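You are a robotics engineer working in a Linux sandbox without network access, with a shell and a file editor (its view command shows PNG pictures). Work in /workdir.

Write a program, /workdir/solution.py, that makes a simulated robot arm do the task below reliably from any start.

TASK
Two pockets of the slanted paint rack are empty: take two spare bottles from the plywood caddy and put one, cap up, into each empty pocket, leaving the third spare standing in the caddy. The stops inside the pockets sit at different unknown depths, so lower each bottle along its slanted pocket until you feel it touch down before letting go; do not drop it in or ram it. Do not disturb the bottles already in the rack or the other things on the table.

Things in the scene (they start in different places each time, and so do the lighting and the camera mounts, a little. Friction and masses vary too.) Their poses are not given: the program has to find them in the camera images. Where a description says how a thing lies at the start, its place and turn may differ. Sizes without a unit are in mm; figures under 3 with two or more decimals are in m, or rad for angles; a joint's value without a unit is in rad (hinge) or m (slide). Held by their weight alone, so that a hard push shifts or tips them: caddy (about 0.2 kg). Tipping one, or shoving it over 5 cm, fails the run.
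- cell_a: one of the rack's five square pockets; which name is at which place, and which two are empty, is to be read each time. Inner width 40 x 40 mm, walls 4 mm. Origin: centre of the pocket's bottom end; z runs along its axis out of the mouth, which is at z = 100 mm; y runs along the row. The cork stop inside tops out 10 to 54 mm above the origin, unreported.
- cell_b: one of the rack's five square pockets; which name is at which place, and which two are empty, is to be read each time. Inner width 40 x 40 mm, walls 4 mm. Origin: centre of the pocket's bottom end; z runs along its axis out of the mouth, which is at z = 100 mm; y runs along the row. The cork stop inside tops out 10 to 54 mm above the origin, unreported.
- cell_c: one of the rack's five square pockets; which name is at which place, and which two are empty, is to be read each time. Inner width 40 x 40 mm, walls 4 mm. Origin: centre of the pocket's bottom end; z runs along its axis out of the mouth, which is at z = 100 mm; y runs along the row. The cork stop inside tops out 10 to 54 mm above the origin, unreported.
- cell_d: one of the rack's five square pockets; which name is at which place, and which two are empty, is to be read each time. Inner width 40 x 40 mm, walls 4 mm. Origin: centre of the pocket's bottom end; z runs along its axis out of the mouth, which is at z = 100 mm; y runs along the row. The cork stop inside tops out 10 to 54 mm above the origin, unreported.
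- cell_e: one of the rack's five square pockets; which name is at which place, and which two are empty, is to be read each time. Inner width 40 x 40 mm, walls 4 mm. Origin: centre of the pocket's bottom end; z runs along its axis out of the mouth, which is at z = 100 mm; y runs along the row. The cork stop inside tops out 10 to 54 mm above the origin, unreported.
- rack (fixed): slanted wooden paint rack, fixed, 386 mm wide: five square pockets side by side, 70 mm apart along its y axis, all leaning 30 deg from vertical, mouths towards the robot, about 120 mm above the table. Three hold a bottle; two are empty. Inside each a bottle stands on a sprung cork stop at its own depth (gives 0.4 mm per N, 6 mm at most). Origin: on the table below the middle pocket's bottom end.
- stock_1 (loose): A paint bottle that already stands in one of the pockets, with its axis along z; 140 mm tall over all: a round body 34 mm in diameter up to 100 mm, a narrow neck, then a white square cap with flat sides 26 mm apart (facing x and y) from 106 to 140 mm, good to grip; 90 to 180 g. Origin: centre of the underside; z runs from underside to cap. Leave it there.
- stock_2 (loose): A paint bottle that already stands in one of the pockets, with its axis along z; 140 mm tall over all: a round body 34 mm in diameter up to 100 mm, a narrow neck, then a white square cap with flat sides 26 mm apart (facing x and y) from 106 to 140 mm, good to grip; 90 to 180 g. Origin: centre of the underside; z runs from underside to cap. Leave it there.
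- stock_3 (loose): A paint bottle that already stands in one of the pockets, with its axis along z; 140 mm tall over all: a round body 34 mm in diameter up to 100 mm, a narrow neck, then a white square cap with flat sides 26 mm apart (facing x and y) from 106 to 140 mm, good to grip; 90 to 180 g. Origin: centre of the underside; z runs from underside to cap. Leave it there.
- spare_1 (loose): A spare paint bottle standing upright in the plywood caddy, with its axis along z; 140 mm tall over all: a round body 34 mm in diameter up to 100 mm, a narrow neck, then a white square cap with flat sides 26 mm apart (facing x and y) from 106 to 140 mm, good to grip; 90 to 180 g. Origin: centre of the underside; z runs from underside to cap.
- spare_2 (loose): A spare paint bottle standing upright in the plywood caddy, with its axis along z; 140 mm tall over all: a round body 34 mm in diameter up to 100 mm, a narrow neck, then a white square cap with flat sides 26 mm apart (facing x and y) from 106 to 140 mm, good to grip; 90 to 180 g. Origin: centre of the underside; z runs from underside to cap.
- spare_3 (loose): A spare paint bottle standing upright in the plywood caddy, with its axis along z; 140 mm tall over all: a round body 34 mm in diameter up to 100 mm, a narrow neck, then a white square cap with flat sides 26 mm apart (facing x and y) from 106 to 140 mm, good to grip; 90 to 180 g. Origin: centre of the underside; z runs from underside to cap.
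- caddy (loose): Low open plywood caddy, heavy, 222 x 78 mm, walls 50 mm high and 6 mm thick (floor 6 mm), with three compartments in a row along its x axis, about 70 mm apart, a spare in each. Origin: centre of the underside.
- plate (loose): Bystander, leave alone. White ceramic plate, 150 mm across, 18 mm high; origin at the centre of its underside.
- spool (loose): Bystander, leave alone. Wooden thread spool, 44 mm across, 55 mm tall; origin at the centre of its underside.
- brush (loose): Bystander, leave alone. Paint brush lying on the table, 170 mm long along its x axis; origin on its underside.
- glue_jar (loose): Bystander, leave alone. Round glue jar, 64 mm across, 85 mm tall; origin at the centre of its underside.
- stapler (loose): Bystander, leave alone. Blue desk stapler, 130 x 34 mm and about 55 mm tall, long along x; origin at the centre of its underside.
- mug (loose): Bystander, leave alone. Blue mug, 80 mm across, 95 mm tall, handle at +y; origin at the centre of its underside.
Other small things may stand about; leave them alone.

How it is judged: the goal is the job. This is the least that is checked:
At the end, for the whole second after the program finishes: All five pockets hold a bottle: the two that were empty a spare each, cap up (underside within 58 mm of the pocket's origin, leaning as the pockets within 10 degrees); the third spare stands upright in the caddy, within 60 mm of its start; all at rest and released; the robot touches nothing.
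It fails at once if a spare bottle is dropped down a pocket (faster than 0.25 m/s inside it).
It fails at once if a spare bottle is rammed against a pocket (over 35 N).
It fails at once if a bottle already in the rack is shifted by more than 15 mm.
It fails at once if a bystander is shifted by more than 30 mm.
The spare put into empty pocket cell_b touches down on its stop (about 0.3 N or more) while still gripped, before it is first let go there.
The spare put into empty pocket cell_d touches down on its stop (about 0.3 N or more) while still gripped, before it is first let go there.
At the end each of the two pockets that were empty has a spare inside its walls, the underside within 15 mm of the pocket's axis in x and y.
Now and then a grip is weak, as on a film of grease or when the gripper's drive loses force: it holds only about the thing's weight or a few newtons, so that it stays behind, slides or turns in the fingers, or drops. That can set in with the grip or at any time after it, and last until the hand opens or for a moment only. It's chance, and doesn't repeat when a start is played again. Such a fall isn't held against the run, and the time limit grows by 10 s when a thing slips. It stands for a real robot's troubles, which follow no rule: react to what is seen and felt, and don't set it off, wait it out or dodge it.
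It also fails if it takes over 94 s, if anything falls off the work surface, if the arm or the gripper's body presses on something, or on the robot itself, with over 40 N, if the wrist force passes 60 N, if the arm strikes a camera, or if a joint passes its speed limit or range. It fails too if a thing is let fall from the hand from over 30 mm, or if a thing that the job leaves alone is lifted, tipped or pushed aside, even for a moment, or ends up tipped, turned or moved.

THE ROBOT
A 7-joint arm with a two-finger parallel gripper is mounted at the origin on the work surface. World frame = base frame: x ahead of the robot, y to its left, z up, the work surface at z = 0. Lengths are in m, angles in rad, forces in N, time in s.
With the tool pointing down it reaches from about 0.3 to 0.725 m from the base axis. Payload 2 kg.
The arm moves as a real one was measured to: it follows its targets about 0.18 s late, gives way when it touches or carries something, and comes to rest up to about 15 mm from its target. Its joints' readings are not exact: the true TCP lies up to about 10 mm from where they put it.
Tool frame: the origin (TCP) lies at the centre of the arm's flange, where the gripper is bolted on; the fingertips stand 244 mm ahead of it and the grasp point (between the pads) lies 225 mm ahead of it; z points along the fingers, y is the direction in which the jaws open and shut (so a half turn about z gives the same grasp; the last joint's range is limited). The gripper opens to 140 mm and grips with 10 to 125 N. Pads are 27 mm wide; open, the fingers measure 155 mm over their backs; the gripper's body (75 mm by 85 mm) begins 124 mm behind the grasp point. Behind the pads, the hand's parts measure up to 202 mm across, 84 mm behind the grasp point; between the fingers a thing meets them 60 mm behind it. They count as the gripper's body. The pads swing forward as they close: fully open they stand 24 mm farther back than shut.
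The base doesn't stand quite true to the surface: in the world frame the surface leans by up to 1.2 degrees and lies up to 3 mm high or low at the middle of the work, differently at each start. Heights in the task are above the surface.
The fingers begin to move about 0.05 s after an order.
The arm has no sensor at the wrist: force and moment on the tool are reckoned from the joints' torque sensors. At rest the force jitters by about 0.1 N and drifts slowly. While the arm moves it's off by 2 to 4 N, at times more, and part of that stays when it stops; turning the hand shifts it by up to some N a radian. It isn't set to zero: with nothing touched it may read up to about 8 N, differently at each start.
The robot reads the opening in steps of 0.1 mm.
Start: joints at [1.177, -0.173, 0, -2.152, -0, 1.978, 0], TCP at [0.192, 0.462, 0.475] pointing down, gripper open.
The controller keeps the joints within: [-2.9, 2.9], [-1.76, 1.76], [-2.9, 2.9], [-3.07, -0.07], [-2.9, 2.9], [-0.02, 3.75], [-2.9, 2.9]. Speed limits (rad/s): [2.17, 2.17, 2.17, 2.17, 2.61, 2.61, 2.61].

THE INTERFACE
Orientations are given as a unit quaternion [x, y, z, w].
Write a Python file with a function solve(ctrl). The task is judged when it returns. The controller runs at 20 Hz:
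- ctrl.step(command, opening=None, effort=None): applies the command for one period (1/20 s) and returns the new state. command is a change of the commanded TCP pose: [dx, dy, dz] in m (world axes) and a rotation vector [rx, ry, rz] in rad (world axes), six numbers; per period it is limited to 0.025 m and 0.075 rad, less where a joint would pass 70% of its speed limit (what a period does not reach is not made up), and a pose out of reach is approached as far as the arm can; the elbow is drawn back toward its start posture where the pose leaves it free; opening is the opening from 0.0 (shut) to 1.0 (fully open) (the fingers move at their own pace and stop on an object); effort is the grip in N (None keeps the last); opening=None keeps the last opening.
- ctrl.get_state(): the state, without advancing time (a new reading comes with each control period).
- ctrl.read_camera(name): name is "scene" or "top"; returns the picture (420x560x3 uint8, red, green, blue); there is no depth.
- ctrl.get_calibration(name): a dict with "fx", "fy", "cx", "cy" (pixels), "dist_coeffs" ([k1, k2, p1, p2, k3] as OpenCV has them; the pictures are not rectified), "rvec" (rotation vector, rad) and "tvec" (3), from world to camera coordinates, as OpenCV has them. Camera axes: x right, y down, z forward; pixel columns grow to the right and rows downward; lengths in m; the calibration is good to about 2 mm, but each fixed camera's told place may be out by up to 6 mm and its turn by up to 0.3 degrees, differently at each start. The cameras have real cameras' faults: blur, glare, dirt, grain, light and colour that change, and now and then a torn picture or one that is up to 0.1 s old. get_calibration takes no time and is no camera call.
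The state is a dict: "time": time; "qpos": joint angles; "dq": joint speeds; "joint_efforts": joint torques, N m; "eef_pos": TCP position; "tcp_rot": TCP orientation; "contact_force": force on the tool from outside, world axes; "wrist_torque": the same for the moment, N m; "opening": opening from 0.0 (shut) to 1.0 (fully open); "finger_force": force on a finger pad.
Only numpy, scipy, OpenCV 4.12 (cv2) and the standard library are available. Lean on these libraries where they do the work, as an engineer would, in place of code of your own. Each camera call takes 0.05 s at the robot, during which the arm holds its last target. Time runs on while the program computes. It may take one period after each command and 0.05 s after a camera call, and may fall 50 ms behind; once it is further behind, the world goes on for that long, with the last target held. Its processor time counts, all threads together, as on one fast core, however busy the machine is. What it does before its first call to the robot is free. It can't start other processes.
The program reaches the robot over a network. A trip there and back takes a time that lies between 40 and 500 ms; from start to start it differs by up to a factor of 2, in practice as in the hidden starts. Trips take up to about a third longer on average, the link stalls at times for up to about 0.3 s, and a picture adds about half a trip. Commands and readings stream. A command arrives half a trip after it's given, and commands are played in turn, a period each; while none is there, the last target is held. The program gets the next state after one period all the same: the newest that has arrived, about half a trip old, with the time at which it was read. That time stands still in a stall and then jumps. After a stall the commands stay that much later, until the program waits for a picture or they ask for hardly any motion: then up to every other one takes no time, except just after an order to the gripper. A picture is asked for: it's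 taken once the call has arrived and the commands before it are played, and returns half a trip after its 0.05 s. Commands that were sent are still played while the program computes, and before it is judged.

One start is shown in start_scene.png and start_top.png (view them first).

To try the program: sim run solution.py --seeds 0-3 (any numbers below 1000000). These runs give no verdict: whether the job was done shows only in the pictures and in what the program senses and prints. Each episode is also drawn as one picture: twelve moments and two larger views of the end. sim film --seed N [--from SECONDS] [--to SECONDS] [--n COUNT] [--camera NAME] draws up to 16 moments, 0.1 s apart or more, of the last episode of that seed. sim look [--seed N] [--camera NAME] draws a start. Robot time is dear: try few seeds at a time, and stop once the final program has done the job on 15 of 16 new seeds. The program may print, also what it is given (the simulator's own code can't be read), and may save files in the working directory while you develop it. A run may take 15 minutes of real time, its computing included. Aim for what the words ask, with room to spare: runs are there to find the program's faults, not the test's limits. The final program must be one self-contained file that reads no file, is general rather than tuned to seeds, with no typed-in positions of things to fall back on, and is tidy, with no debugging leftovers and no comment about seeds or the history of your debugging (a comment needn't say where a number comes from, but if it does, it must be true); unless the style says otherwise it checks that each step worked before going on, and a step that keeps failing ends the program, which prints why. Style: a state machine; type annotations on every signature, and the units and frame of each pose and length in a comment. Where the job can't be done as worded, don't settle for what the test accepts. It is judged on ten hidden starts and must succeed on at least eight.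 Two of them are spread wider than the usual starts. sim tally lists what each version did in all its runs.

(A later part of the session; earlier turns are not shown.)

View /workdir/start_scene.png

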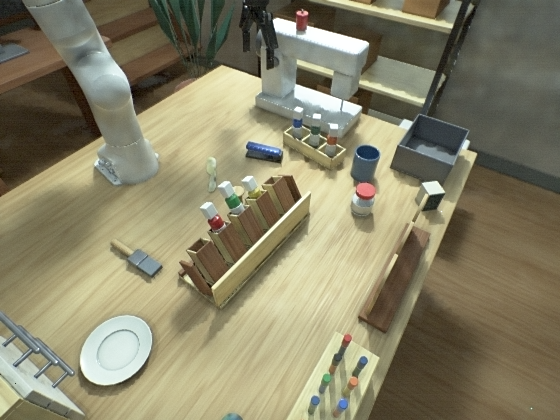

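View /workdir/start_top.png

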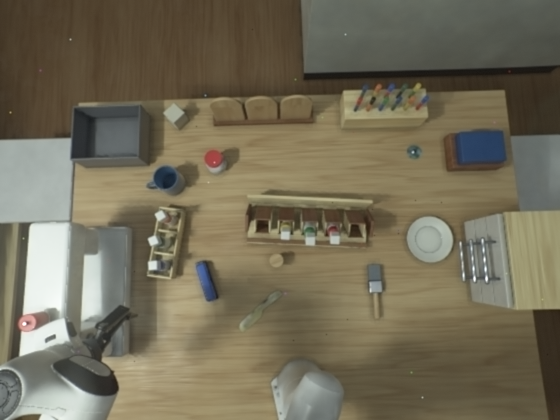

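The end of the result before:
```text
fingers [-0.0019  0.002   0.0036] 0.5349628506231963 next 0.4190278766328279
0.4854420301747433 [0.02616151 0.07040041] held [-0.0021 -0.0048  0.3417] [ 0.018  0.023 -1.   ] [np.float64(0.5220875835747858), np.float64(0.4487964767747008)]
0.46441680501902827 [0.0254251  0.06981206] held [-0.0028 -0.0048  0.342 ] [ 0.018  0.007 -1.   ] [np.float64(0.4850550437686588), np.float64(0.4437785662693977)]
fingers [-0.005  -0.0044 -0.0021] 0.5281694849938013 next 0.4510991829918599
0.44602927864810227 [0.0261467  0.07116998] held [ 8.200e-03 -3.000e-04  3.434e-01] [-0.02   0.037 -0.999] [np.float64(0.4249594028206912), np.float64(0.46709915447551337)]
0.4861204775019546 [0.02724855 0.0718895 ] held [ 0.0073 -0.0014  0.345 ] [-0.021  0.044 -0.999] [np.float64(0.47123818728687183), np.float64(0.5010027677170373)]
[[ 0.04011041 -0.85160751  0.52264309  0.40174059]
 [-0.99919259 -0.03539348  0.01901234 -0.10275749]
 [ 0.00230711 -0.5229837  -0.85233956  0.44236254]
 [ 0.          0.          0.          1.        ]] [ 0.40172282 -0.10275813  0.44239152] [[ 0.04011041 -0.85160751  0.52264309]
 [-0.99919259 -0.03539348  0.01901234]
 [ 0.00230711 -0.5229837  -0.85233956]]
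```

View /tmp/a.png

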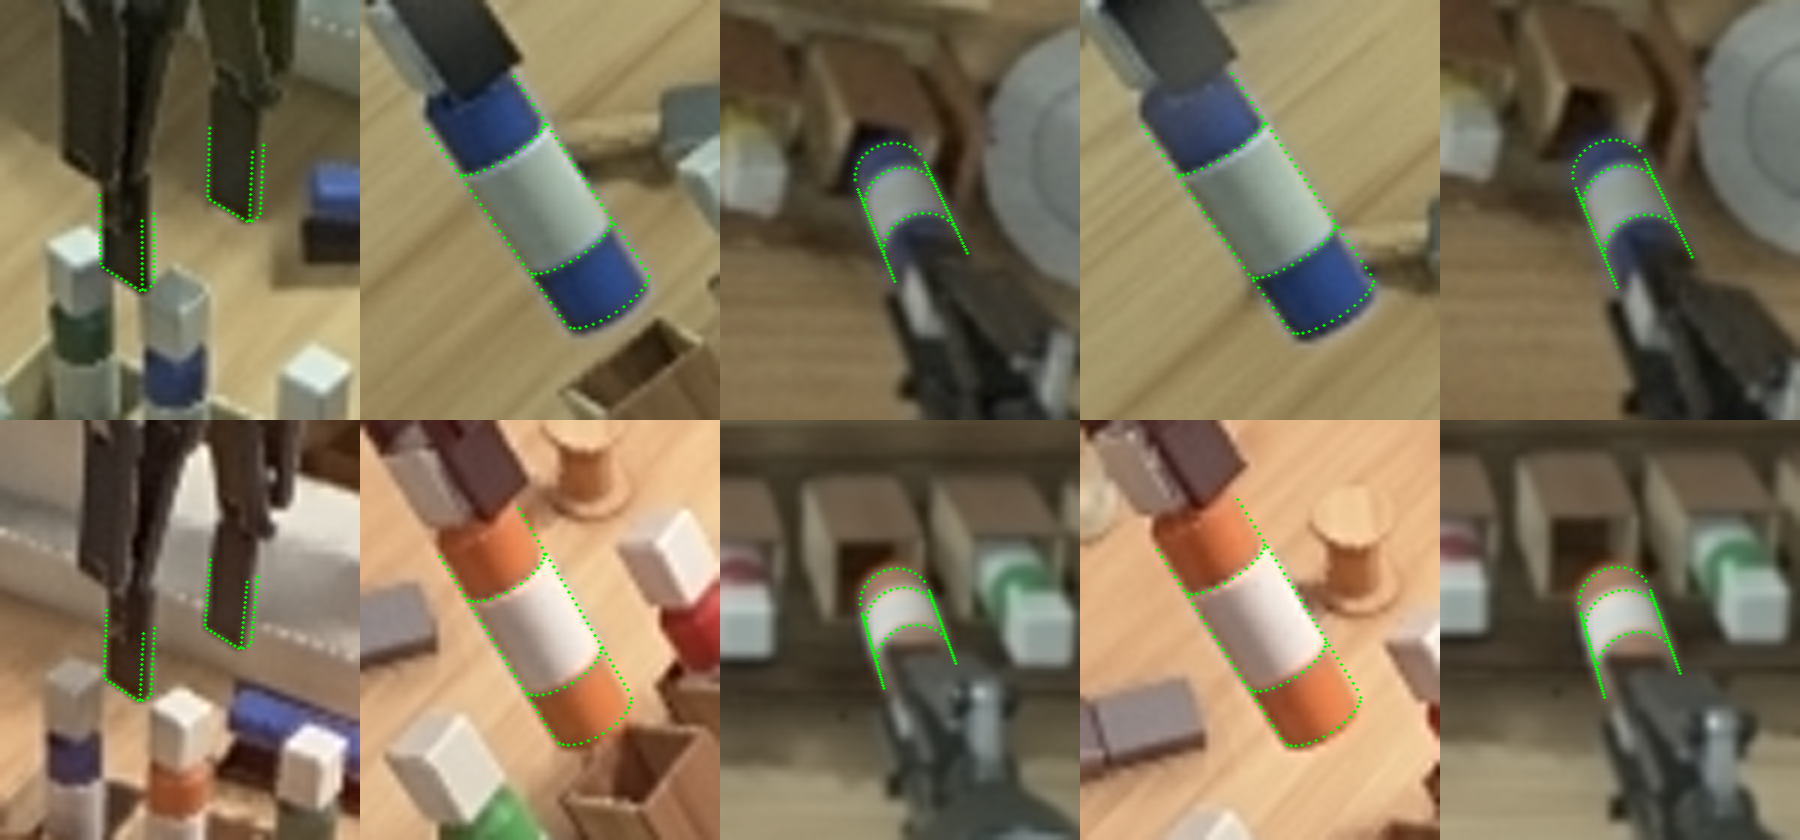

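```bash
cd /workdir; cat > solution.py <<'E'
"""Fill the two empty pockets of the slanted paint rack with spares from the caddy.

Things are found by fitting wire models to the edges in both cameras' pictures. The cameras
also see the fingers and the held bottle, which cancels the errors of the arm's readings and
of the cameras' told places. The stop in a pocket is found by touch.

Units: m, rad, N and s, unless a comment says px. Frames:
  world   the robot's base: x ahead, y left, z up
  tool    the flange: z along the fingers, y the way the jaws move
  bottle  centre of the underside: z towards the cap
  rack    on the table below the middle pocket: x away from the robot, y along the row
  pocket  centre of its bottom end: z out of the mouth, y along the row
  caddy   centre of the underside: x along the row
"""
from __future__ import annotations

import itertools
from collections import deque
from dataclasses import dataclass
from enum import Enum, auto
from typing import Any, Callable, Iterable, Sequence

import cv2
import numpy as np
from scipy.ndimage import uniform_filter1d
from scipy.optimize import minimize
from scipy.spatial.transform import Rotation

Array = np.ndarray
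Wire = np.ndarray  # shape (2, n, 3): points on a model's edges (m) and unit tangents there
Span = Sequence[float]  # least and greatest value
EX, EY, EZ = np.eye(3)

# Bottle (m, bottle frame).
BODY_RADIUS = 0.017
BODY_TOP = 0.100
LABEL = (0.026, 0.0705)  # heights of the white label's two borders
CAP_HALF = 0.013
CAP_SPAN = (0.106, 0.140)
GRIP_HEIGHT = 0.128  # where the grasp point goes

# Rack (m, pocket frame, unless noted).
LEAN = np.radians(30.0)
POCKET_PITCH = 0.070
POCKET_INNER, POCKET_OUTER = 0.020, 0.024  # half widths
MOUTH = 0.100
MOUTH_HEIGHT = 0.120  # above the table
STOP_SPAN = (0.004, 0.054)  # top of the stop, from deepest and pressed down to highest

# Caddy (m, caddy frame).
CADDY_HALF = (0.111, 0.039)
CADDY_WALL, CADDY_HEIGHT = 0.006, 0.050
COMPARTMENTS = (-0.072, 0.0, 0.072)  # x of their centres

# Hand (m, tool frame).
GRASP_POINT = 0.225
FINGERTIP = 0.244
PAD_SWING = 0.024  # how far back the pads stand when fully open
PAD_WIDTH, PAD_THICKNESS = 0.027, 0.0075
FULL_OPENING = 0.140
PICK_OPENING = 0.064
RELEASE_OPENING = 0.052

# Motion and touch.
PERIOD = 0.05  # s
LAG_STEPS = 5  # periods from a command to the reading that shows it
GRIP_FORCE = 70.0  # N
TOUCH_FORCE = 6.0  # N, well above the force reading's error in slow motion
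CARRY_HEIGHT = 0.175  # m, world z of a carried bottle's underside: above the other spares
CLEAR_HEIGHT = 0.280  # m, world z of the empty hand's grasp point: above the rack's bottles
LANE = -0.170  # m, rack x of the path along the front of the rack


class StepFailed(Exception):
    """A step cannot be done; the message says why."""


# --------------------------------------------------------------------------- geometry
@dataclass(frozen=True)
class Pose:
    """A frame in its parent frame: rotation matrix and origin (m)."""

    rot: Array
    pos: Array

    def __matmul__(self, other: Pose) -> Pose:
        return Pose(self.rot @ other.rot, self.apply(other.pos))

    def apply(self, points: Array) -> Array:
        """Points (m) from this frame into the parent frame."""
        return np.asarray(points) @ self.rot.T + self.pos

    def inverse(self) -> Pose:
        return Pose(self.rot.T, -self.rot.T @ self.pos)

    def shifted(self, shift: Array) -> Pose:
        """The same frame, moved by shift (m, parent frame)."""
        return Pose(self.rot, self.pos + shift)

    def at_height(self, z: float) -> Pose:
        """The same frame with its origin at z (m, parent frame)."""
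        return self.shifted((z - self.pos[2]) * EZ)


def turn(rotvec: Array) -> Array:
    """Rotation matrix of a rotation vector (rad)."""
    return cv2.Rodrigues(np.asarray(rotvec, float))[0]


def turn_between(start: Array, end: Array) -> Array:
    """Rotation vector (rad, parent frame) from one rotation matrix to another."""
    return Rotation.from_matrix(end @ start.T).as_rotvec()


def pose(x: float = 0.0, y: float = 0.0, z: float = 0.0, yaw: float = 0.0) -> Pose:
    """A level frame (m, rad, parent frame)."""
    return Pose(turn(yaw * EZ), np.array([x, y, z], float))


def nudge(frame: Pose, shift: Array, rotvec: Array, pivot: float) -> Pose:
    """Shift (m) and turn (rad) a frame along its own axes, about its own z = pivot (m)."""
    return frame @ pose(z=pivot) @ Pose(turn(rotvec), np.asarray(shift)) @ pose(z=-pivot)


def unit(vector: Array) -> Array:
    return vector / np.linalg.norm(vector)


def grid(*axes: Sequence[float]) -> Array:
    """All combinations of the given values, one per row."""
    return np.stack(np.meshgrid(*axes, indexing="ij"), -1).reshape(-1, len(axes))


def around(reach: float, step: float) -> Array:
    """Values from -reach to reach."""
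    return np.linspace(-reach, reach, 2 * round(reach / step) + 1)


FLIP = np.diag([1.0, -1.0, -1.0])  # tool axes in the frame of a bottle gripped end on
GRASP = pose(z=GRASP_POINT)  # grasp point in the tool frame


# --------------------------------------------------------------------------- wire models
@dataclass(frozen=True)
class Box:
    frame: Pose  # its centre, in the model's frame
    half: Array  # half sizes (m)


def box(frame: Pose, x: Span, y: Span, z: Span) -> Box:
    """The box that fills the given spans (m) of a frame."""
    low, high = np.sort([x, y, z]).T
    return Box(frame @ pose(*(low + high) / 2), (high - low) / 2)


def place(frame: Pose, wire: Wire) -> Wire:
    """A wire from a frame into that frame's parent."""
    return np.stack([frame.apply(wire[0]), wire[1] @ frame.rot.T])


def join(wires: Iterable[Wire]) -> Wire:
    return np.concatenate(list(wires), axis=1)


def segment(start: Array, end: Array, step: float) -> Wire:
    """A straight edge, with a point about every step (m)."""
    count = max(1, round(np.linalg.norm(end - start) / step))
    points = start + (np.arange(count)[:, None] + 0.5) / count * (end - start)
    return np.stack([points, np.tile(unit(end - start), (count, 1))])


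def rectangle(half_x: float, half_y: float, z: float, step: float) -> Wire:
    """A rectangle centred on the z axis (m)."""
    corners = np.array([(-1, -1, 1), (1, -1, 1), (1, 1, 1), (-1, 1, 1)]) * (half_x, half_y, z)
    return join(segment(corners[i - 1], corners[i], step) for i in range(4))


def box_edges(solid: Box, step: float, outline_from: Array | None = None) -> Wire:
    """All edges of a box, or only its outline as seen from a point (m, model's frame)."""
    edges = []
    for axis, signs in itertools.product(range(3), itertools.product((-1, 1), repeat=2)):
        if outline_from is not None:
            eye = solid.frame.inverse().apply(outline_from)
            facing = np.delete(eye, axis) * signs > np.delete(solid.half, axis)
            if facing.sum() != 1:
                continue
        start, end = (np.insert(signs, axis, side) * solid.half for side in (-1, 1))
        edges.append(segment(start, end, step))
    return place(solid.frame, join(edges))


def visible(wire: Wire, eye: Array, solids: Iterable[Box]) -> Wire:
    """The part of a wire that no solid hides from the eye (m, all in one frame)."""
    keep = np.ones(wire.shape[1], bool)
    for solid in solids:
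        into = solid.frame.inverse()
        start = into.apply(wire[0])
        ray = into.apply(eye) - start + 1e-12
        half = solid.half - 0.0002
        near, far = np.sort([(-half - start) / ray, (half - start) / ray], axis=0)
        keep &= np.maximum(near.max(1), 0.0) > far.min(1)
    return wire[:, keep]


POCKETS = [  # rack frame
    Pose(turn(-LEAN * EY), np.array([0.0, i * POCKET_PITCH, MOUTH_HEIGHT - MOUTH * np.cos(LEAN)]))
    for i in range(-2, 3)
]
POCKET_SOLIDS = [  # m, rack frame
    box(p, (-POCKET_OUTER, POCKET_OUTER), (-POCKET_OUTER, POCKET_OUTER), (-0.004, MOUTH))
    for p in POCKETS
]
RACK_BOARDS = [  # m, rack frame; sizes measured in the pictures
    box(pose(), (0.040, 0.048), (-0.193, 0.193), (0.008, 0.097)),  # back
    box(POCKETS[2], (-0.022, 0.028), (0.182, 0.193), (-0.010, 0.088)),  # left cheek
    box(POCKETS[2], (-0.022, 0.028), (-0.193, -0.182), (-0.010, 0.088)),  # right cheek
    box(pose(), (-0.088, 0.052), (-0.193, 0.193), (0.0, 0.008)),  # base
    box(pose(), (-0.088, -0.078), (-0.193, 0.193), (0.008, 0.024)),  # front lip
]
CAP = box(pose(), (-CAP_HALF, CAP_HALF), (-CAP_HALF, CAP_HALF), CAP_SPAN)  # bottle frame


def rack_wire(eye: Array, step: float = 0.005) -> Wire:
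    """The rack's edges as seen from the eye (m, rack frame); the pockets weigh most."""
    mouth = rectangle(POCKET_INNER, POCKET_INNER, MOUTH, step)
    edges = [place(p, mouth) for p in POCKETS]
    edges += [box_edges(solid, step) for solid in POCKET_SOLIDS]
    edges += [box_edges(solid, 4 * step) for solid in RACK_BOARDS]
    return visible(join(edges), eye, POCKET_SOLIDS + RACK_BOARDS)


def caddy_rim(step: float) -> Wire:
    """The top edges of the caddy's walls (m, caddy frame)."""
    inner = CADDY_HALF[1] - CADDY_WALL
    openings = [place(pose(x), rectangle(inner, inner, CADDY_HEIGHT, step)) for x in COMPARTMENTS]
    return join(openings + [rectangle(*CADDY_HALF, CADDY_HEIGHT, step)])


def caddy_wire(eye: Array) -> Wire:
    """The caddy's edges as seen from the eye (m, caddy frame)."""
    half_x, half_y = CADDY_HALF
    solid = box(pose(), (-half_x, half_x), (-half_y, half_y), (0.0, CADDY_HEIGHT))
    return visible(join([caddy_rim(0.008), box_edges(solid, 0.016)]), eye, [solid])


def body_wire(eye: Array, span: Span, step: float = 0.003) -> Wire:
    """Outline, label borders and bottom rim of a bottle's body within a span (m, bottle frame)."""
    facing = np.arctan2(eye[1], eye[0])
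    side = BODY_RADIUS * np.array([-np.sin(facing), np.cos(facing), 0.0])
    edges = [segment(s + span[0] * EZ, s + span[1] * EZ, step) for s in (side, -side)]
    angles = facing + around(1.3, step / BODY_RADIUS)
    radial = np.c_[np.cos(angles), np.sin(angles), np.zeros_like(angles)]
    for z in (0.0, *LABEL):
        if span[0] <= z <= span[1]:
            edges.append(np.stack([BODY_RADIUS * radial + z * EZ, np.cross(EZ, radial)]))
    return join(edges)


def cap_wire(eye: Array) -> Wire:
    """The cap's edges as seen from the eye (m, bottle frame)."""
    return visible(box_edges(CAP, 0.003), eye, [CAP])


def spare_wire(eye: Array) -> Wire:
    """What shows of a bottle above the caddy's walls (m, bottle frame)."""
    return join([cap_wire(eye), visible(body_wire(eye, (0.06, BODY_TOP)), eye, [CAP])])


def held_wire(eye: Array) -> Wire:
    """What shows of a bottle below the fingers (m, bottle frame)."""
    return body_wire(eye, (0.0, 0.088))


def finger_wire(eye: Array, opening: float) -> Wire:
    """Outline of the pads' front ends at an opening (m, tool frame)."""
    tip = FINGERTIP - PAD_SWING * (opening / FULL_OPENING) ** 2
    across = np.array([opening / 2, opening / 2 + PAD_THICKNESS])
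    pads = [box(pose(), (-PAD_WIDTH / 2, PAD_WIDTH / 2), side * across, (tip - 0.065, tip))
            for side in (-1, 1)]
    wire = visible(join(box_edges(pad, 0.002, eye) for pad in pads), eye, pads)
    return wire[:, wire[0, :, 2] > tip - 0.030]


Model = Callable[[Array], Wire]  # from the eye's place (m, model's frame) to the edges it sees


# --------------------------------------------------------------------------- pictures
class Camera:
    def __init__(self, name: str, calibration: dict[str, Any]) -> None:
        self.name = name
        self.rot = turn(calibration["rvec"])  # world axes to camera axes
        self.centre = -self.rot.T @ np.asarray(calibration["tvec"])  # m, world
        self.focal = np.array([calibration["fx"], calibration["fy"]])  # px
        self.principal = np.array([calibration["cx"], calibration["cy"]])  # px
        self.distortion = np.asarray(calibration["dist_coeffs"])

    def project(self, points: Array) -> Array:
        """Pixels of points (m, world): cv2.projectPoints without its costly Jacobian."""
        k1, k2, p1, p2, k3 = self.distortion
        local = (points - self.centre) @ self.rot.T
        x, y = local[..., 0] / local[..., 2], local[..., 1] / local[..., 2]
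        r2 = x * x + y * y
        scale = 1 + r2 * (k1 + r2 * (k2 + r2 * k3)) + 2 * (p1 * y + p2 * x)
        return np.stack([x * scale + p2 * r2, y * scale + p1 * r2], -1) * self.focal + self.principal


class View:
    """One camera's picture, as fields of edge strength and (doubled) edge direction."""

    ZOOM = 2
    COLOUR_GAIN = (2.5 * np.eye(3) - 0.5).astype(np.float32)  # hue counts more than shadow

    def __init__(self, camera: Camera, picture: Array) -> None:
        self.camera = camera
        self.picture = picture.astype(np.float32)
        level = cv2.transform(np.log(self.picture + 0.25 * self.picture.mean() + 1), self.COLOUR_GAIN)
        level = cv2.resize(level, None, fx=self.ZOOM, fy=self.ZOOM, interpolation=cv2.INTER_CUBIC)
        level = cv2.GaussianBlur(level, (0, 0), 0.9)
        gx, gy = (cv2.Sobel(level, -1, *order, scale=self.ZOOM / 8) for order in ((1, 0), (0, 1)))
        total = np.ones((1, 3), np.float32)
        xx, xy, yy = (cv2.transform(a * b, total) for a, b in ((gx, gx), (gx, gy), (gy, gy)))
        strength = np.sqrt(xx + yy)[..., None] + 1e-6
        edges = np.dstack([xx - yy, 2 * xy]) / strength
        self.sharp = edges / (strength + 0.3)
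        self.blurred = cv2.GaussianBlur(edges / (strength + 0.1), (0, 0), 1.2 * self.ZOOM)

    def wire(self, model: Model, frame: Pose) -> Wire:
        """A model's edges (m, its own frame) as this camera sees them at a pose (world)."""
        return model(frame.inverse().apply(self.camera.centre))

    def match(self, wire: Wire, blurred: bool = False, slide: Array | float = 0.0) -> Array:
        """Evidence, -1 to 1, for an edge at each point of a wire (m, world) slid by some px."""
        pixels = self.camera.project(wire[0])
        dx, dy = np.moveaxis(self.camera.project(wire[0] + 0.001 * wire[1]) - pixels, -1, 0)
        where = ((pixels + slide + 0.5) * self.ZOOM - 0.5).astype(np.float32)
        field = cv2.remap(self.blurred if blurred else self.sharp,
                          where.reshape(-1, *where.shape[-2:]), None, cv2.INTER_LINEAR)
        field = field.reshape(where.shape)
        size = dx * dx + dy * dy + 1e-12
        return field[..., 0] * ((dy * dy - dx * dx) / size) - field[..., 1] * (2 * dx * dy / size)

    def match_shifted(self, wire: Wire, shifts: Array) -> Array:
        """Mean evidence for a small wire (m, world) at each of many shifts (m, world)."""
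        centre = wire[0].mean(0)
        slides = self.camera.project(centre + shifts) - self.camera.project(centre)  # px
        cells, index = np.unique(np.round(slides @ [1, 1j]), return_inverse=True)
        return self.match(wire, slide=np.c_[cells.real, cells.imag][:, None]).mean(1)[index]


# --------------------------------------------------------------------------- fitting
@dataclass(frozen=True)
class Sighting:
    frame: Pose  # m, world
    score: float  # mean edge evidence; about 0 where nothing is


def best_of(sightings: Iterable[Sighting]) -> Sighting:
    return max(sightings, key=lambda sighting: sighting.score)


def climb(score: Callable[[Array], float], steps: Sequence[float]) -> tuple[Array, float]:
    """The maximum of a score near zero; steps are the parameters' scales."""
    count = len(steps)
    simplex = np.vstack([np.zeros(count), np.eye(count)]) - 1 / (count + 1)
    result = minimize(lambda v: -score(v * steps), np.zeros(count), method="Nelder-Mead",
                      options={"initial_simplex": simplex, "xatol": 0.04, "fatol": 1.0,
                               "maxfev": 80 * count})
    return result.x * steps, -result.fun


def refine(views: Sequence[View], model: Model, guess: Pose, steps: Sequence[float],
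           pivot: float = 0.0, blurred: bool = False) -> Sighting:
    """Fit a model near a pose (world); steps (3 m, 3 rad, its own axes) of 0 stay fixed."""
    wires = [view.wire(model, guess) for view in views]
    free = np.flatnonzero(steps)

    def moved(values: Array) -> Pose:
        change = np.zeros(6)
        change[free] = values
        return nudge(guess, change[:3], change[3:], pivot)

    def score(values: Array) -> float:
        frame = moved(values)
        return np.mean([v.match(place(frame, w), blurred).mean() for v, w in zip(views, wires)])

    values, peak = climb(score, np.asarray(steps)[free])
    return Sighting(moved(values), peak)


def search(views: Sequence[View], model: Model, guesses: Iterable[Pose], shifts: Array) -> Sighting:
    """The best of some poses (world), each tried at every shift (m, world)."""
    found = []
    for guess in guesses:
        scores = np.mean([view.match_shifted(place(guess, view.wire(model, guess)), shifts)
                          for view in views], axis=0)
        found.append(Sighting(guess.shifted(shifts[scores.argmax()]), scores.max()))
    return best_of(found)


def sweep_table(view: View, wire: Wire, yaws: Array,
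                allowed: Callable[[Array], Array]) -> list[Sighting]:
    """For each yaw, the best place for a level wire (m) among the allowed ones (m, world)."""
    cell, layer_step, margin = 0.004, 0.02, 60  # m, m, cells
    xs, ys = np.arange(-0.10, 1.10, cell), np.arange(-0.85, 0.85, cell)  # m, world
    table = grid(xs, ys, [0.0]).reshape(len(xs), len(ys), 3)
    places = table[margin:-margin, margin:-margin]
    barred = ~allowed(places)
    layers = {}  # evidence for edges at 0 and at 45 degrees, from which any other follows
    for level in np.unique(np.round(wire[0, :, 2] / layer_step)):
        points = table + level * layer_step * EZ
        layers[level] = [view.match((points, tangent), blurred=True).astype(np.float32)
                         for tangent in (EX, unit(EX + EY))]
    found = []
    for yaw in yaws:
        votes = np.zeros(barred.shape, np.float32)
        for point, tangent in zip(*place(pose(yaw=yaw), wire)):
            i, j = margin + np.round(point[:2] / cell).astype(int)
            window = np.s_[i:i + votes.shape[0], j:j + votes.shape[1]]
            angle = np.float32(2 * np.arctan2(tangent[1], tangent[0]))
            straight, diagonal = layers[round(point[2] / layer_step)]
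            votes += np.cos(angle) * straight[window] + np.sin(angle) * diagonal[window]
        votes[barred] = -np.inf
        best = np.unravel_index(votes.argmax(), votes.shape)
        found.append(Sighting(pose(*places[best], yaw), votes[best] / wire.shape[1]))
    return sorted(found, key=lambda sighting: -sighting.score)


# --------------------------------------------------------------------------- finding things
SEEN = 0.12  # least score of a thing that is really there


def in_reach(points: Array, farthest: float) -> Array:
    """Which points (m, world) lie between the base's surroundings and a distance from it."""
    radius = np.hypot(points[..., 0], points[..., 1])
    return (radius > 0.25) & (radius < farthest)


def find_rack(views: Sequence[View]) -> Sighting:
    """The rack's pose (world). Also shifts both cameras so that they agree about it."""
    outline = rack_wire(np.array([-0.15, 0.0, 1.2]), 0.012)  # as seen from high above
    outline = outline[:, (outline[0, :, 2] > 0.07) & (np.abs(outline[1, :, 2]) < 0.7)]
    guesses = sweep_table(views[1], outline, np.radians(around(54, 3)),
                          lambda points: in_reach(points, 0.85))
    rack = best_of(refine(views, rack_wire, guess.frame, [0.006] * 3 + [0, 0, 0.03], 0.1, True)
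                   for guess in guesses[:2]).frame

    apart = unit(np.cross(*(view.camera.centre - rack.pos for view in views)))
    for blurred in (True, False, False):
        wires = [view.wire(rack_wire, rack) for view in views]

        def score(values: Array) -> float:
            frame = nudge(rack, values[:3], values[3:6], 0.1)
            tilt = 1 - frame.rot[2, 2]  # the table is nearly level
            return np.mean([view.match(place(frame.shifted(side * values[6] * apart), wire), blurred).mean()
                            for view, wire, side in zip(views, wires, (1, -1))]) - 15 * tilt

        values, peak = climb(score, [0.002] * 3 + [0.01] * 3 + [0.002])
        rack = nudge(rack, values[:3], values[3:6], 0.1)
        for view, side in zip(views, (1, -1)):
            view.camera.centre = view.camera.centre - side * values[6] * apart
    return Sighting(rack, peak)


def cap_in_pocket(views: Sequence[View], pocket: Pose) -> float:
    """Score for a bottle's cap at any depth above a pocket (world)."""
    shifts = grid([-0.004, -0.002, 0.0], around(0.002, 0.002), np.arange(0.004, 0.060, 0.002))
    return search(views, cap_wire, [pocket], shifts @ pocket.rot.T).score


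def find_spare(views: Sequence[View], caddy: Pose, x: float) -> Sighting:
    """The bottle (world) standing in the compartment at x (m, caddy frame)."""
    guesses = [caddy @ pose(x, 0.0, CADDY_WALL, yaw) for yaw in np.radians(np.arange(-45, 45, 9))]
    shifts = grid(around(0.018, 0.002), around(0.018, 0.002), [-0.002, 0.002, 0.006])
    guess = search(views, spare_wire, guesses, shifts @ caddy.rot.T)
    return refine(views, spare_wire, guess.frame, [0.002] * 3 + [0, 0, 0.1])


def fit_caddy(views: Sequence[View], guess: Pose) -> Sighting:
    """The caddy's pose (world) near a guess."""
    rough = refine(views, caddy_wire, guess, [0.005] * 3 + [0, 0, 0.03], blurred=True)
    return refine(views, caddy_wire, rough.frame, [0.002] * 3 + [0, 0, 0.01])


def find_caddy(views: Sequence[View], rack: Pose) -> Sighting:
    """The caddy's pose (world), anywhere in reach beside the rack."""

    def beside_rack(points: Array) -> Array:
        x, y, _ = np.moveaxis(rack.inverse().apply(points), -1, 0)
        return in_reach(points, 0.78) & ((np.abs(x + 0.02) > 0.10) | (np.abs(y) > 0.22))

    guesses = sweep_table(views[1], caddy_rim(0.014), np.radians(np.arange(-90, 90, 4)), beside_rack)
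    return best_of(fit_caddy(views, guess.frame) for guess in guesses[:4])


def find_fingers(view: View, tool: Pose, opening: float, offset: Array) -> Sighting:
    """The tool's pose (world) in one view, near its reading plus an expected offset (m, world)."""
    guess = tool.shifted(offset)
    ray = unit(guess.apply(FINGERTIP * EZ) - view.camera.centre)
    sideways = unit(np.cross(ray, EZ))
    shifts = grid(around(0.020, 0.0005), around(0.020, 0.0005)) @ [sideways, np.cross(sideways, ray)]
    wire = place(guess, view.wire(lambda eye: finger_wire(eye, opening), guess))
    slides = view.camera.project(wire[0].mean(0) + shifts) - view.camera.project(wire[0].mean(0))
    scores = view.match(wire, slide=slides[:, None]).mean(1)
    return Sighting(guess.shifted(shifts[scores.argmax()]), scores.max())


def find_held(views: Sequence[View], guess: Pose, jaws: Array) -> Sighting:
    """The held bottle's pose (world); it may have slid, or turned about the jaws' axis (world)."""
    swing = guess.rot.T @ jaws
    guesses = [nudge(guess, np.zeros(3), angle * swing, GRIP_HEIGHT)
               for angle in np.radians(around(20, 4))]
    shifts = grid(around(0.018, 0.002), around(0.018, 0.002), np.arange(-0.034, 0.020, 0.002))
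    found = search(views, held_wire, guesses, shifts @ guess.rot.T)
    for _ in range(2):
        found = refine(views, held_wire, found.frame, [0.0015] * 3 + [0.02, 0.02, 0], 0.04)
    return found


# --------------------------------------------------------------------------- the arm
class Arm:
    """Moves the tool. Poses are in the world frame, as the arm's own readings have it.

    Joint friction leaves the arm several mm short of its target. Where that matters, a PI
    loop on the readings brings one chosen point of the tool onto its path.
    """

    GAIN_P = np.repeat([0.8, 0.3], 3)
    GAIN_I = np.repeat([3.5, 1.5], 3)  # 1/s
    TRIM_LIMIT = np.repeat([0.040, 0.100], 3)  # m, rad

    def __init__(self, ctrl: Any) -> None:
        self.ctrl = ctrl
        self.state = ctrl.get_state()
        self.goal = self.sent = self.tool  # where the tool should be; what the controller holds
        self.recent = deque([self.goal] * LAG_STEPS, LAG_STEPS)
        self.forces = deque([np.asarray(self.state["contact_force"])] * 8, 8)  # N, world
        self.trim = np.zeros(6)  # m at the flange and rad, world axes
        self.opening, self.effort = FULL_OPENING, GRIP_FORCE  # as ordered (m, N)
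        self.stale = 0  # periods for which the link has brought nothing new

    @property
    def tool(self) -> Pose:
        return Pose(Rotation.from_quat(self.state["tcp_rot"]).as_matrix(),
                    np.asarray(self.state["eef_pos"]))

    @property
    def gap(self) -> float:
        """The opening between the pads (m)."""
        return self.state["opening"] * FULL_OPENING

    def force(self, samples: int = 3) -> Array:
        """Mean of the latest force readings (N, world)."""
        return np.mean(list(self.forces)[-samples:], axis=0)

    def send(self, target: Pose) -> None:
        """Command a tool pose for one period."""
        command = np.r_[target.pos - self.sent.pos, turn_between(self.sent.rot, target.rot)]
        command /= max(1.0, np.linalg.norm(command[:3]) / 0.024, np.linalg.norm(command[3:]) / 0.07)
        self.sent = Pose(turn(command[3:]) @ self.sent.rot, self.sent.pos + command[:3])
        before = self.state["time"]
        self.state = self.ctrl.step(command, opening=self.opening / FULL_OPENING, effort=self.effort)
        self.stale = self.stale + 1 if self.state["time"] == before else 0
        self.forces.append(np.asarray(self.state["contact_force"]))

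    def step(self, goal: Pose, point: Array | None = None, keep: Array | None = None) -> None:
        """One period towards a goal, with feedback on a point (m, tool frame) if one is given.

        keep, a 3 x 3 matrix, picks the directions (world) in which the point's error counts.
        """
        push = np.zeros(6)
        if point is not None:
            due, tool = self.recent[0], self.tool
            miss = due.apply(point) - tool.apply(point)
            error = np.r_[miss if keep is None else keep @ miss, turn_between(tool.rot, due.rot)]
            push, drift = self.GAIN_P * error, self.GAIN_I * error * PERIOD
            for twist in (push, drift):
                twist[:3] -= np.cross(twist[3:], tool.rot @ point)
            self.trim = np.clip(self.trim + drift, -self.TRIM_LIMIT, self.TRIM_LIMIT)
        self.goal = goal
        self.recent.append(goal)
        offset = self.trim + push
        self.send(Pose(turn(offset[3:]) @ goal.rot, goal.pos + offset[:3]))
        if point is not None and self.stale >= 2:
            self.ride_out_stall()

    def ride_out_stall(self) -> None:
        """Stand still until the link is back and has worked off the commands that piled up."""
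        waited = 0
        while self.stale and waited < 40:
            self.send(self.sent)
            waited += 1
        self.hold((waited + 2) * PERIOD)

    def hold(self, seconds: float) -> None:
        for _ in range(round(seconds / PERIOD)):
            self.recent.append(self.goal)
            self.send(self.sent)

    def take_as_goal(self) -> None:
        """Make the present pose the goal, without changing the command."""
        self.goal = self.tool
        self.recent.extend([self.goal] * LAG_STEPS)
        self.trim = np.r_[self.sent.pos - self.goal.pos, turn_between(self.goal.rot, self.sent.rot)]

    def path(self, stops: Sequence[Pose], speed: float, ease: float) -> list[Pose]:
        """Tool poses, one per period, through the stops at a speed (m/s), eased over a time (s)."""
        keys = [p @ GRASP for p in (self.goal, *stops)]
        values = np.array([np.r_[p.pos, turn_between(keys[0].rot, p.rot)] for p in keys])
        legs = np.diff(values, axis=0)
        seconds = np.maximum(np.linalg.norm(legs[:, :3], axis=1) / speed,
                             np.linalg.norm(legs[:, 3:], axis=1) / 0.9)
        times = np.r_[0.0, np.cumsum(seconds + 1e-6)]
        width = 2 * round(ease / PERIOD / 4) + 1
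        clock = np.arange(1 - width, times[-1] / PERIOD + width + 1) * PERIOD
        samples = np.array([np.interp(clock, times, column) for column in values.T]).T
        for _ in range(2):
            samples = uniform_filter1d(samples, width, axis=0, mode="nearest")
        return [Pose(turn(s[3:]) @ keys[0].rot, s[:3]) @ GRASP.inverse() for s in samples[1:]]

    def travel(self, stops: Sequence[Pose], speed: float = 0.30, ease: float = 0.7,
               halt: Callable[[], bool] = lambda: False) -> bool:
        """Move through tool poses without feedback; False if halt cut it short."""
        for goal in self.path(stops, speed, ease):
            self.trim *= 0.92
            self.step(goal)
            if halt():
                return False
        return True

    def steer(self, goal: Pose, point: Array, speed: float,
              halt: Callable[[], bool] = lambda: False, keep: Array | None = None) -> bool:
        """Move straight to a tool pose with feedback; False if halt cut it short."""
        for waypoint in self.path([goal], speed, 0.4):
            self.step(waypoint, point, keep)
            if halt():
                return False
        return True

    def settle(self, point: Array, tolerance: float, seconds: float) -> float:
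        """Keep up the feedback until a point (m, tool) is at its goal; the miss that's left (m)."""
        misses = deque([np.inf] * 4, 4)
        for _ in range(round(seconds / PERIOD)):
            self.step(self.goal, point)
            misses.append(np.linalg.norm(self.goal.apply(point) - self.tool.apply(point)))
            if max(misses) < tolerance:
                break
        return misses[-1]

    def move_fingers(self, opening: float, speed: float) -> None:
        """Take the opening to a value (m) at a speed (m/s) while the arm stands still."""
        count = max(1, round(abs(opening - self.gap) / speed / PERIOD))
        for self.opening in np.linspace(self.gap, opening, count + 1)[1:]:
            self.hold(PERIOD)


# --------------------------------------------------------------------------- the job
class State(Enum):
    SURVEY = auto()
    REACH = auto()
    GRIP = auto()
    LIFT = auto()
    CARRY = auto()
    AIM = auto()
    LOWER = auto()
    RELEASE = auto()
    REVIEW = auto()
    DONE = auto()


class Job:
    """The state machine: each state's method does one step, checks it and names the next."""

    MOST_VISITS = {State.AIM: 14, State.LOWER: 14}  # any other state: 6
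    RIM_RETRIES = 0.003 * np.array(  # m, pocket x and y: where to aim after meeting the rim
        [(0, 0), (0, 0), (1, 0), (-1, 0), (0, 1), (0, -1), (1, 1), (-1, -1), (1, -1), (-1, 1)])

    def __init__(self, ctrl: Any) -> None:
        self.ctrl = ctrl
        self.arm = Arm(ctrl)
        self.cameras = [Camera(name, ctrl.get_calibration(name)) for name in ("scene", "top")]
        self.home = self.arm.tool  # world; here the arm hides nothing from the cameras
        self.rack = self.caddy = pose()  # world
        self.empty: list[int] = []  # indices into POCKETS, in the order of filling
        self.spares: list[Pose] = []  # world, in the order of taking
        self.offset = np.zeros(3)  # m, world: a place as the cameras see it, less the arm's reading
        self.grasp = pose()  # tool in the world, where it takes the present spare
        self.held = pose()  # bottle in the tool frame
        self.rim_touches = 0

    def run(self) -> None:
        state, visits = State.SURVEY, dict.fromkeys(State, 0)
        while state is not State.DONE:
            visits[state] += 1
            if visits[state] > self.MOST_VISITS.get(state, 6):
                raise StepFailed(f"{state.name} keeps failing")
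            state = getattr(self, state.name.lower())()

    # ---- helpers
    def say(self, message: str) -> None:
        print(f"{self.ctrl.get_state()['time']:5.1f} s  {message}")

    def look(self, cameras: int = 2) -> list[View]:
        """Views from the scene camera and the top one; a median hides grain and torn pictures."""
        shots = [[self.ctrl.read_camera(c.name) for _ in range(3)] for c in self.cameras[:cameras]]
        self.arm.state = self.ctrl.get_state()
        return [View(c, np.sort(s, axis=0)[1]) for c, s in zip(self.cameras, shots)]

    @property
    def pocket(self) -> Pose:
        """The pocket being filled (world)."""
        return self.rack @ POCKETS[self.empty[0]]

    def dropped(self) -> bool:
        return self.arm.gap < CAP_HALF

    def underside(self) -> Array:
        """Where the held bottle's underside is (m, pocket frame)."""
        return self.pocket.inverse().apply(self.arm.tool.apply(self.held.pos))

    def in_line(self, height: float, aside: Sequence[float] = (0.0, 0.0)) -> Pose:
        """Tool pose (world) that has the bottle's underside at a height and aside (m, pocket frame).

        The jaws stand across the row, so that the fingers stay clear of the neighbours.
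        """
        options = [self.pocket @ pose(*aside, height, yaw) @ self.held.inverse()
                   for yaw in (np.pi / 2, -np.pi / 2)]
        return min(options, key=lambda p: np.linalg.norm(turn_between(self.arm.goal.rot, p.rot)))

    # ---- states
    def survey(self) -> State:
        """Find the rack and the caddy."""
        views = self.look()
        rack = find_rack(views)
        caddy = find_caddy(views, rack.frame)
        self.say(f"rack at {rack.frame.pos.round(3)} (score {rack.score:.2f}), "
                 f"caddy at {caddy.frame.pos.round(3)} (score {caddy.score:.2f})")
        if min(rack.score, caddy.score) < SEEN:
            return State.SURVEY
        self.rack, self.caddy = rack.frame, caddy.frame
        self.take_stock(views)
        if len(self.empty) != 2 or len(self.spares) != 3:
            return State.SURVEY
        # Mostly the cameras' error, since the table lies close to z = 0.
        self.offset = 0.6 * (np.mean([spare.pos[2] for spare in self.spares]) - CADDY_WALL) * EZ
        return State.REACH

    def take_stock(self, views: Sequence[View]) -> None:
        """See which pockets are empty and which spares stand in the caddy."""
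        caps = [cap_in_pocket(views, self.rack @ pocket) for pocket in POCKETS]
        self.empty = [i for i, score in enumerate(caps) if score < SEEN]
        spares = [find_spare(views, self.caddy, x) for x in COMPARTMENTS]
        self.spares = sorted((s.frame for s in spares if s.score > 1.4 * SEEN),
                             key=lambda spare: np.linalg.norm(spare.pos))
        self.say(f"caps in the pockets {np.round(caps, 2)}, "
                 f"spares in the caddy {np.round([s.score for s in spares], 2)}")

    def reach(self) -> State:
        """Bring the open fingers over the next spare and see where they really are."""
        arm = self.arm
        spare = max((self.spares[0] @ pose(yaw=yaw) for yaw in (0.0, np.pi / 2, -np.pi / 2, np.pi)),
                    key=lambda p: p.rot[:, 0] @ self.caddy.rot[:, 0])  # jaws across the caddy's row
        wanted = spare @ Pose(FLIP, GRIP_HEIGHT * EZ) @ GRASP.inverse()  # world, as the cameras see
        above = wanted.shifted(0.060 * EZ - self.offset)
        arm.opening, arm.effort = PICK_OPENING, GRIP_FORCE
        arm.travel([above.at_height(CLEAR_HEIGHT + GRASP_POINT), above.shifted(0.015 * EZ)])
        arm.steer(above, GRASP.pos, 0.05)
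        if arm.settle(GRASP.pos, 0.003, 1.5) > 0.015:
            raise StepFailed("the spare is out of the arm's reach")
        arm.hold(0.15)
        view = self.look(cameras=1)[0]
        fingers = find_fingers(view, arm.tool, arm.gap, self.offset)
        if fingers.score > 2.5 * SEEN:
            self.offset = fingers.frame.pos - arm.tool.pos
        self.say(f"fingers seen {(1000 * self.offset).round(1)} mm off (score {fingers.score:.2f})")
        self.grasp = wanted.shifted(-self.offset)
        self.held = wanted.inverse() @ spare
        return State.GRIP

    def grip(self) -> State:
        """Go down around the cap and close on it."""
        arm = self.arm
        arm.take_as_goal()
        arm.steer(self.grasp.shifted(0.050 * EZ), GRASP.pos, 0.05)
        rest = arm.force(8)
        if not arm.steer(self.grasp, GRASP.pos, 0.06, lambda: (arm.force() - rest)[2] > 10.0):
            self.say("the fingers met something on the way down")
            return State.REVIEW
        arm.settle(GRASP.pos, 0.002, 1.0)
        arm.move_fingers(0.020, 0.08)
        arm.opening = 0.0
        arm.hold(0.4)
        self.say(f"gripped {1000 * arm.gap:.1f} mm with {arm.state['finger_force']:.0f} N")
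        if abs(arm.gap - 2 * CAP_HALF) > 0.004:
            return State.REVIEW
        return State.LIFT

    def lift(self) -> State:
        """Draw the bottle out of the caddy."""
        arm = self.arm
        rise = CARRY_HEIGHT - CADDY_WALL
        if not arm.travel([self.grasp.shifted(rise * EZ)], 0.20, halt=self.dropped):
            self.say("the bottle stayed behind")
            return State.REVIEW
        return State.CARRY

    def carry(self) -> State:
        """Take the bottle along the front of the rack and line it up above the pocket."""
        arm = self.arm
        hover = self.in_line(MOUTH + 0.050)
        upright = turn(LEAN * self.rack.rot[:, 1]) @ hover.rot  # tool axes with the bottle upright
        start = self.rack.inverse().apply(arm.goal.apply(self.held.pos))
        row = POCKETS[self.empty[0]].pos[1]
        corners = [np.array([LANE, row, CARRY_HEIGHT])]  # m, rack frame
        if start[0] > LANE:
            corners.insert(0, np.array([LANE, start[1] - np.sign(start[1]) * 0.02, CARRY_HEIGHT]))
        shares = np.cumsum(np.linalg.norm(np.diff([start, *corners], axis=0), axis=1))
        swing = turn_between(arm.goal.rot, upright)
        rots = [turn(swing * share / shares[-1]) @ arm.goal.rot for share in shares]
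        stops = [Pose(rot, self.rack.apply(corner) - rot @ self.held.pos)
                 for rot, corner in zip(rots, corners)]
        if not arm.travel(stops + [hover], 0.25, halt=self.dropped):
            self.say("the bottle fell on the way")
            return State.REVIEW
        arm.settle(self.held.pos, 0.004, 1.0)
        self.rim_touches = 0
        return State.AIM

    def aim(self) -> State:
        """See how the bottle sits in the hand, and bring it just above the mouth."""
        arm = self.arm
        arm.hold(0.2)
        views = self.look()
        if self.dropped():
            self.say("the bottle fell before it was lined up")
            return State.REVIEW
        tool, before = arm.tool, self.underside()
        bottle = find_held(views, tool @ self.held, tool.rot[:, 1])
        if bottle.score < 2 * SEEN:
            self.say(f"the held bottle is not seen (score {bottle.score:.2f})")
            return State.AIM
        self.held = tool.inverse() @ bottle.frame
        seen = self.underside()
        self.say(f"underside seen at {(1000 * seen).round(1)} mm in the pocket's frame, "
                 f"{(1000 * (seen - before)).round(1)} mm from expected (score {bottle.score:.2f})")
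        arm.take_as_goal()
        if seen[2] < MOUTH + 0.022 and np.linalg.norm(seen - before) < 0.004:
            return State.LOWER
        arm.steer(self.in_line(MOUTH + 0.014), self.held.pos, 0.05)
        if arm.settle(self.held.pos, 0.0015, 1.2) > 0.012:
            raise StepFailed("the arm cannot line the bottle up with the pocket")
        return State.AIM

    def lower(self) -> State:
        """Slide the bottle down the pocket until it touches the stop."""
        arm, point = self.arm, self.held.pos
        axis = self.pocket.rot[:, 2]
        across = np.eye(3) - np.outer(axis, axis)
        aside = self.RIM_RETRIES[self.rim_touches]
        arm.steer(self.in_line(MOUTH + 0.008, aside), point, 0.02)
        arm.settle(point, 0.001, 1.2)
        rest = arm.force(8)

        def pressure(samples: int = 3) -> float:
            """How hard the bottle is pushed back along the pocket (N)."""
            return (arm.force(samples) - rest) @ axis

        def felt() -> bool:
            return pressure() > TOUCH_FORCE or self.dropped()

        legs = [(MOUTH - 0.016, 0.018, across), (STOP_SPAN[1] + 0.008, 0.035, 0.3 * across),
                (STOP_SPAN[0] - 0.030, 0.020, 0.3 * across)]  # height (m), speed (m/s), feedback
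        touched = any(not arm.steer(self.in_line(height, aside), point, speed, felt, keep)
                      for height, speed, keep in legs)
        arm.hold(0.35)
        height = self.underside()[2]
        self.say(f"stopped at {(1000 * self.underside()).round(1)} mm, pressing {pressure():.1f} N"
                 f" {((arm.force()-rest)@self.pocket.rot).round(1)}")
        if self.dropped():
            self.say("the bottle slid out of the fingers")
            return State.RELEASE
        if touched and height < STOP_SPAN[1] + 0.006:
            for _ in range(40):
                if pressure(2) < 0.6 * TOUCH_FORCE:
                    break
                arm.step(arm.goal.shifted(0.0004 * axis))
            return State.RELEASE
        self.rim_touches += 1
        if self.rim_touches == len(self.RIM_RETRIES):
            raise StepFailed("the bottle does not go down the pocket")
        arm.steer(self.in_line(MOUTH + 0.012, aside), point, 0.05, keep=across)
        arm.settle(point, 0.003, 0.8)
        return State.AIM

    def release(self) -> State:
        """Let go gently, draw back along the pocket's axis and check that the bottle stayed."""
        arm = self.arm
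        arm.effort = 15.0
        arm.hold(0.2)
        arm.move_fingers(arm.gap + 0.010, 0.02)
        arm.move_fingers(RELEASE_OPENING, 0.10)
        arm.hold(0.2)
        arm.take_as_goal()
        axis = self.pocket.rot[:, 2]
        height = self.pocket.inverse().apply(arm.tool.apply(FINGERTIP * EZ))[2]
        arm.steer(arm.goal.shifted(0.045 * axis), GRASP.pos, 0.08)
        arm.travel([arm.goal.shifted(max(0.225 - height - 0.045, 0.01) * axis)], 0.15, 0.4)
        score = cap_in_pocket(self.look(cameras=1), self.pocket)
        self.say(f"released; cap in the pocket {score:.2f}")
        if score < SEEN or len(self.empty) == 1:
            return State.REVIEW
        del self.empty[0], self.spares[0]
        return State.REACH

    def review(self) -> State:
        """Get out of the cameras' way and see what is still to be done."""
        arm = self.arm
        if arm.opening < RELEASE_OPENING:
            arm.move_fingers(PICK_OPENING, 0.10)
            arm.hold(0.2)
        here = arm.goal @ GRASP
        arm.travel([here.at_height(max(here.pos[2], CLEAR_HEIGHT)) @ GRASP.inverse(),
                    self.home.at_height(CLEAR_HEIGHT + GRASP_POINT)])
        arm.hold(0.3)
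        views = self.look()
        self.caddy = fit_caddy(views, self.caddy).frame
        self.take_stock(views)
        if len(self.spares) <= len(self.empty):
            raise StepFailed("a spare is missing")
        return State.REACH if self.empty else State.DONE


def solve(ctrl: Any) -> None:
    job = Job(ctrl)
    try:
        job.run()
        job.say("done: five pockets filled, one spare left in the caddy")
    except StepFailed as failure:
        job.say(f"stopped: {failure}")
E
cat > dev/off.py <<'E'
import sys,pickle,time,numpy as np
sys.path.insert(0,'/workdir');import solution as S
class Fake:
    def __init__(s,d): s.d=d;s.k={'scene':0,'top':0}
    def get_state(s): return s.d['st']
    def get_calibration(s,n): return s.d['cal'][n]
    def read_camera(s,n): s.k[n]+=1; return s.d['img'][n][s.k[n]%4]
if __name__=='__main__':
  for s in range(16):
    j=S.Job(Fake(pickle.load(open(f'/workdir/data/s{s}.pkl','rb'))));t=time.process_time();r=j.survey()
    print(s,r,round(time.process_time()-t,2),np.degrees(S.turn_between(np.eye(3),j.rack.rot)).round(1))
E
OMP_NUM_THREADS=1 python3 dev/off.py
```

```text
  1.2 s  rack at [ 0.535 -0.01   0.01 ] (score 0.23), caddy at [0.511 0.368 0.015] (score 0.26)
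  1.2 s  caps in the pockets [0.02 0.29 0.28 0.03 0.22], spares in the caddy [0.29 0.25 0.32]
0 State.REACH 1.23 [  0.2   0.8 -11.3]
  1.1 s  rack at [ 0.615 -0.148 -0.012] (score 0.23), caddy at [ 0.411  0.357 -0.013] (score 0.25)
  1.1 s  caps in the pockets [ 0.28  0.26 -0.    0.28  0.  ], spares in the caddy [0.31 0.25 0.2 ]
1 State.REACH 1.18 [ 0.4  0.6 10.2]
  1.3 s  rack at [ 0.517 -0.119  0.005] (score 0.28), caddy at [0.485 0.168 0.003] (score 0.32)
  1.3 s  caps in the pockets [-0.    0.27  0.36  0.08  0.33], spares in the caddy [0.35 0.32 0.29]
2 State.REACH 1.18 [ 0.8  0.  -9.2]
  1.2 s  rack at [ 0.648 -0.097  0.003] (score 0.31), caddy at [ 0.431  0.316 -0.006] (score 0.26)
  1.2 s  caps in the pockets [0.32 0.33 0.01 0.38 0.05], spares in the caddy [0.35 0.31 0.31]
3 State.REACH 1.2 [-0.4 -0.6  2.2]
  1.1 s  rack at [ 0.604 -0.176  0.004] (score 0.28), caddy at [0.453 0.203 0.005] (score 0.26)
  1.1 s  caps in the pockets [0.3  0.29 0.04 0.04 0.36], spares in the caddy [0.32 0.32 0.29]
4 State.REACH 1.18 [-0.1  1.1 -9.9]
  1.0 s  rack at [ 0.581 -0.07  -0.005] (score 0.27), caddy at [ 0.474  0.206 -0.004] (score 0.30)
  1.0 s  caps in the pockets [0.28 0.24 0.05 0.35 0.08], spares in the caddy [0.32 0.32 0.32]
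5 State.REACH 1.13 [ 0.9  0.3 -4.9]
  1.4 s  rack at [ 0.595 -0.182  0.002] (score 0.23), caddy at [0.581 0.229 0.   ] (score 0.29)
  1.4 s  caps in the pockets [ 0.29 -0.01  0.31  0.3   0.03], spares in the caddy [0.37 0.34 0.31]
6 State.REACH 1.12 [ 0.1  0.9 -2.8]
  1.2 s  rack at [ 0.585 -0.151  0.003] (score 0.29), caddy at [0.427 0.311 0.007] (score 0.35)
  1.2 s  caps in the pockets [0.01 0.35 0.37 0.08 0.37], spares in the caddy [0.31 0.29 0.32]
7 State.REACH 1.12 [ 0.5  0.1 -6.3]
  1.1 s  rack at [ 0.662  0.074 -0.006] (score 0.30), caddy at [ 0.454  0.351 -0.012] (score 0.27)
  1.1 s  caps in the pockets [0.21 0.06 0.03 0.3  0.28], spares in the caddy [0.37 0.33 0.32]
8 State.REACH 1.13 [-0.1  0.8  6.4]
  1.2 s  rack at [ 0.583 -0.038  0.008] (score 0.29), caddy at [0.381 0.307 0.005] (score 0.27)
  1.2 s  caps in the pockets [0.01 0.25 0.22 0.28 0.05], spares in the caddy [0.23 0.28 0.24]
9 State.REACH 1.16 [-0.7  1.3  6.3]
  1.2 s  rack at [ 0.581 -0.05   0.003] (score 0.24), caddy at [0.365 0.329 0.005] (score 0.23)
  1.2 s  caps in the pockets [0.01 0.31 0.36 0.29 0.04], spares in the caddy [0.3  0.25 0.24]
10 State.REACH 1.15 [ 0.4  1.  -8.2]
  1.0 s  rack at [ 0.65  -0.008 -0.005] (score 0.26), caddy at [ 0.472  0.277 -0.015] (score 0.20)
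  1.0 s  caps in the pockets [0.03 0.21 0.26 0.28 0.05], spares in the caddy [0.27 0.29 0.33]
11 State.REACH 1.2 [  0.    0.3 -10.8]
  1.0 s  rack at [ 0.627  0.034 -0.005] (score 0.26), caddy at [ 0.43   0.34  -0.015] (score 0.37)
  1.0 s  caps in the pockets [0.25 0.05 0.38 0.37 0.05], spares in the caddy [0.33 0.32 0.31]
12 State.REACH 1.17 [-0.1  0.4 -7.6]
  1.2 s  rack at [ 0.662 -0.073  0.002] (score 0.28), caddy at [ 0.505  0.353 -0.   ] (score 0.28)
  1.2 s  caps in the pockets [0.29 0.01 0.27 0.3  0.06], spares in the caddy [0.3  0.31 0.31]
13 State.REACH 1.18 [ 0.   1.3 -5.6]
  1.1 s  rack at [ 0.549 -0.118  0.002] (score 0.24), caddy at [ 0.459  0.268 -0.005] (score 0.28)
  1.1 s  caps in the pockets [ 0.31  0.4  -0.01  0.01  0.39], spares in the caddy [0.39 0.34 0.34]
14 State.REACH 1.09 [-0.4  0.1  8.7]
  1.0 s  rack at [ 0.602 -0.031 -0.007] (score 0.28), caddy at [ 0.524  0.331 -0.008] (score 0.31)
  1.0 s  caps in the pockets [0.34 0.33 0.02 0.04 0.4 ], spares in the caddy [0.38 0.31 0.28]
15 State.REACH 1.1 [  0.8   0.3 -10.4]
```

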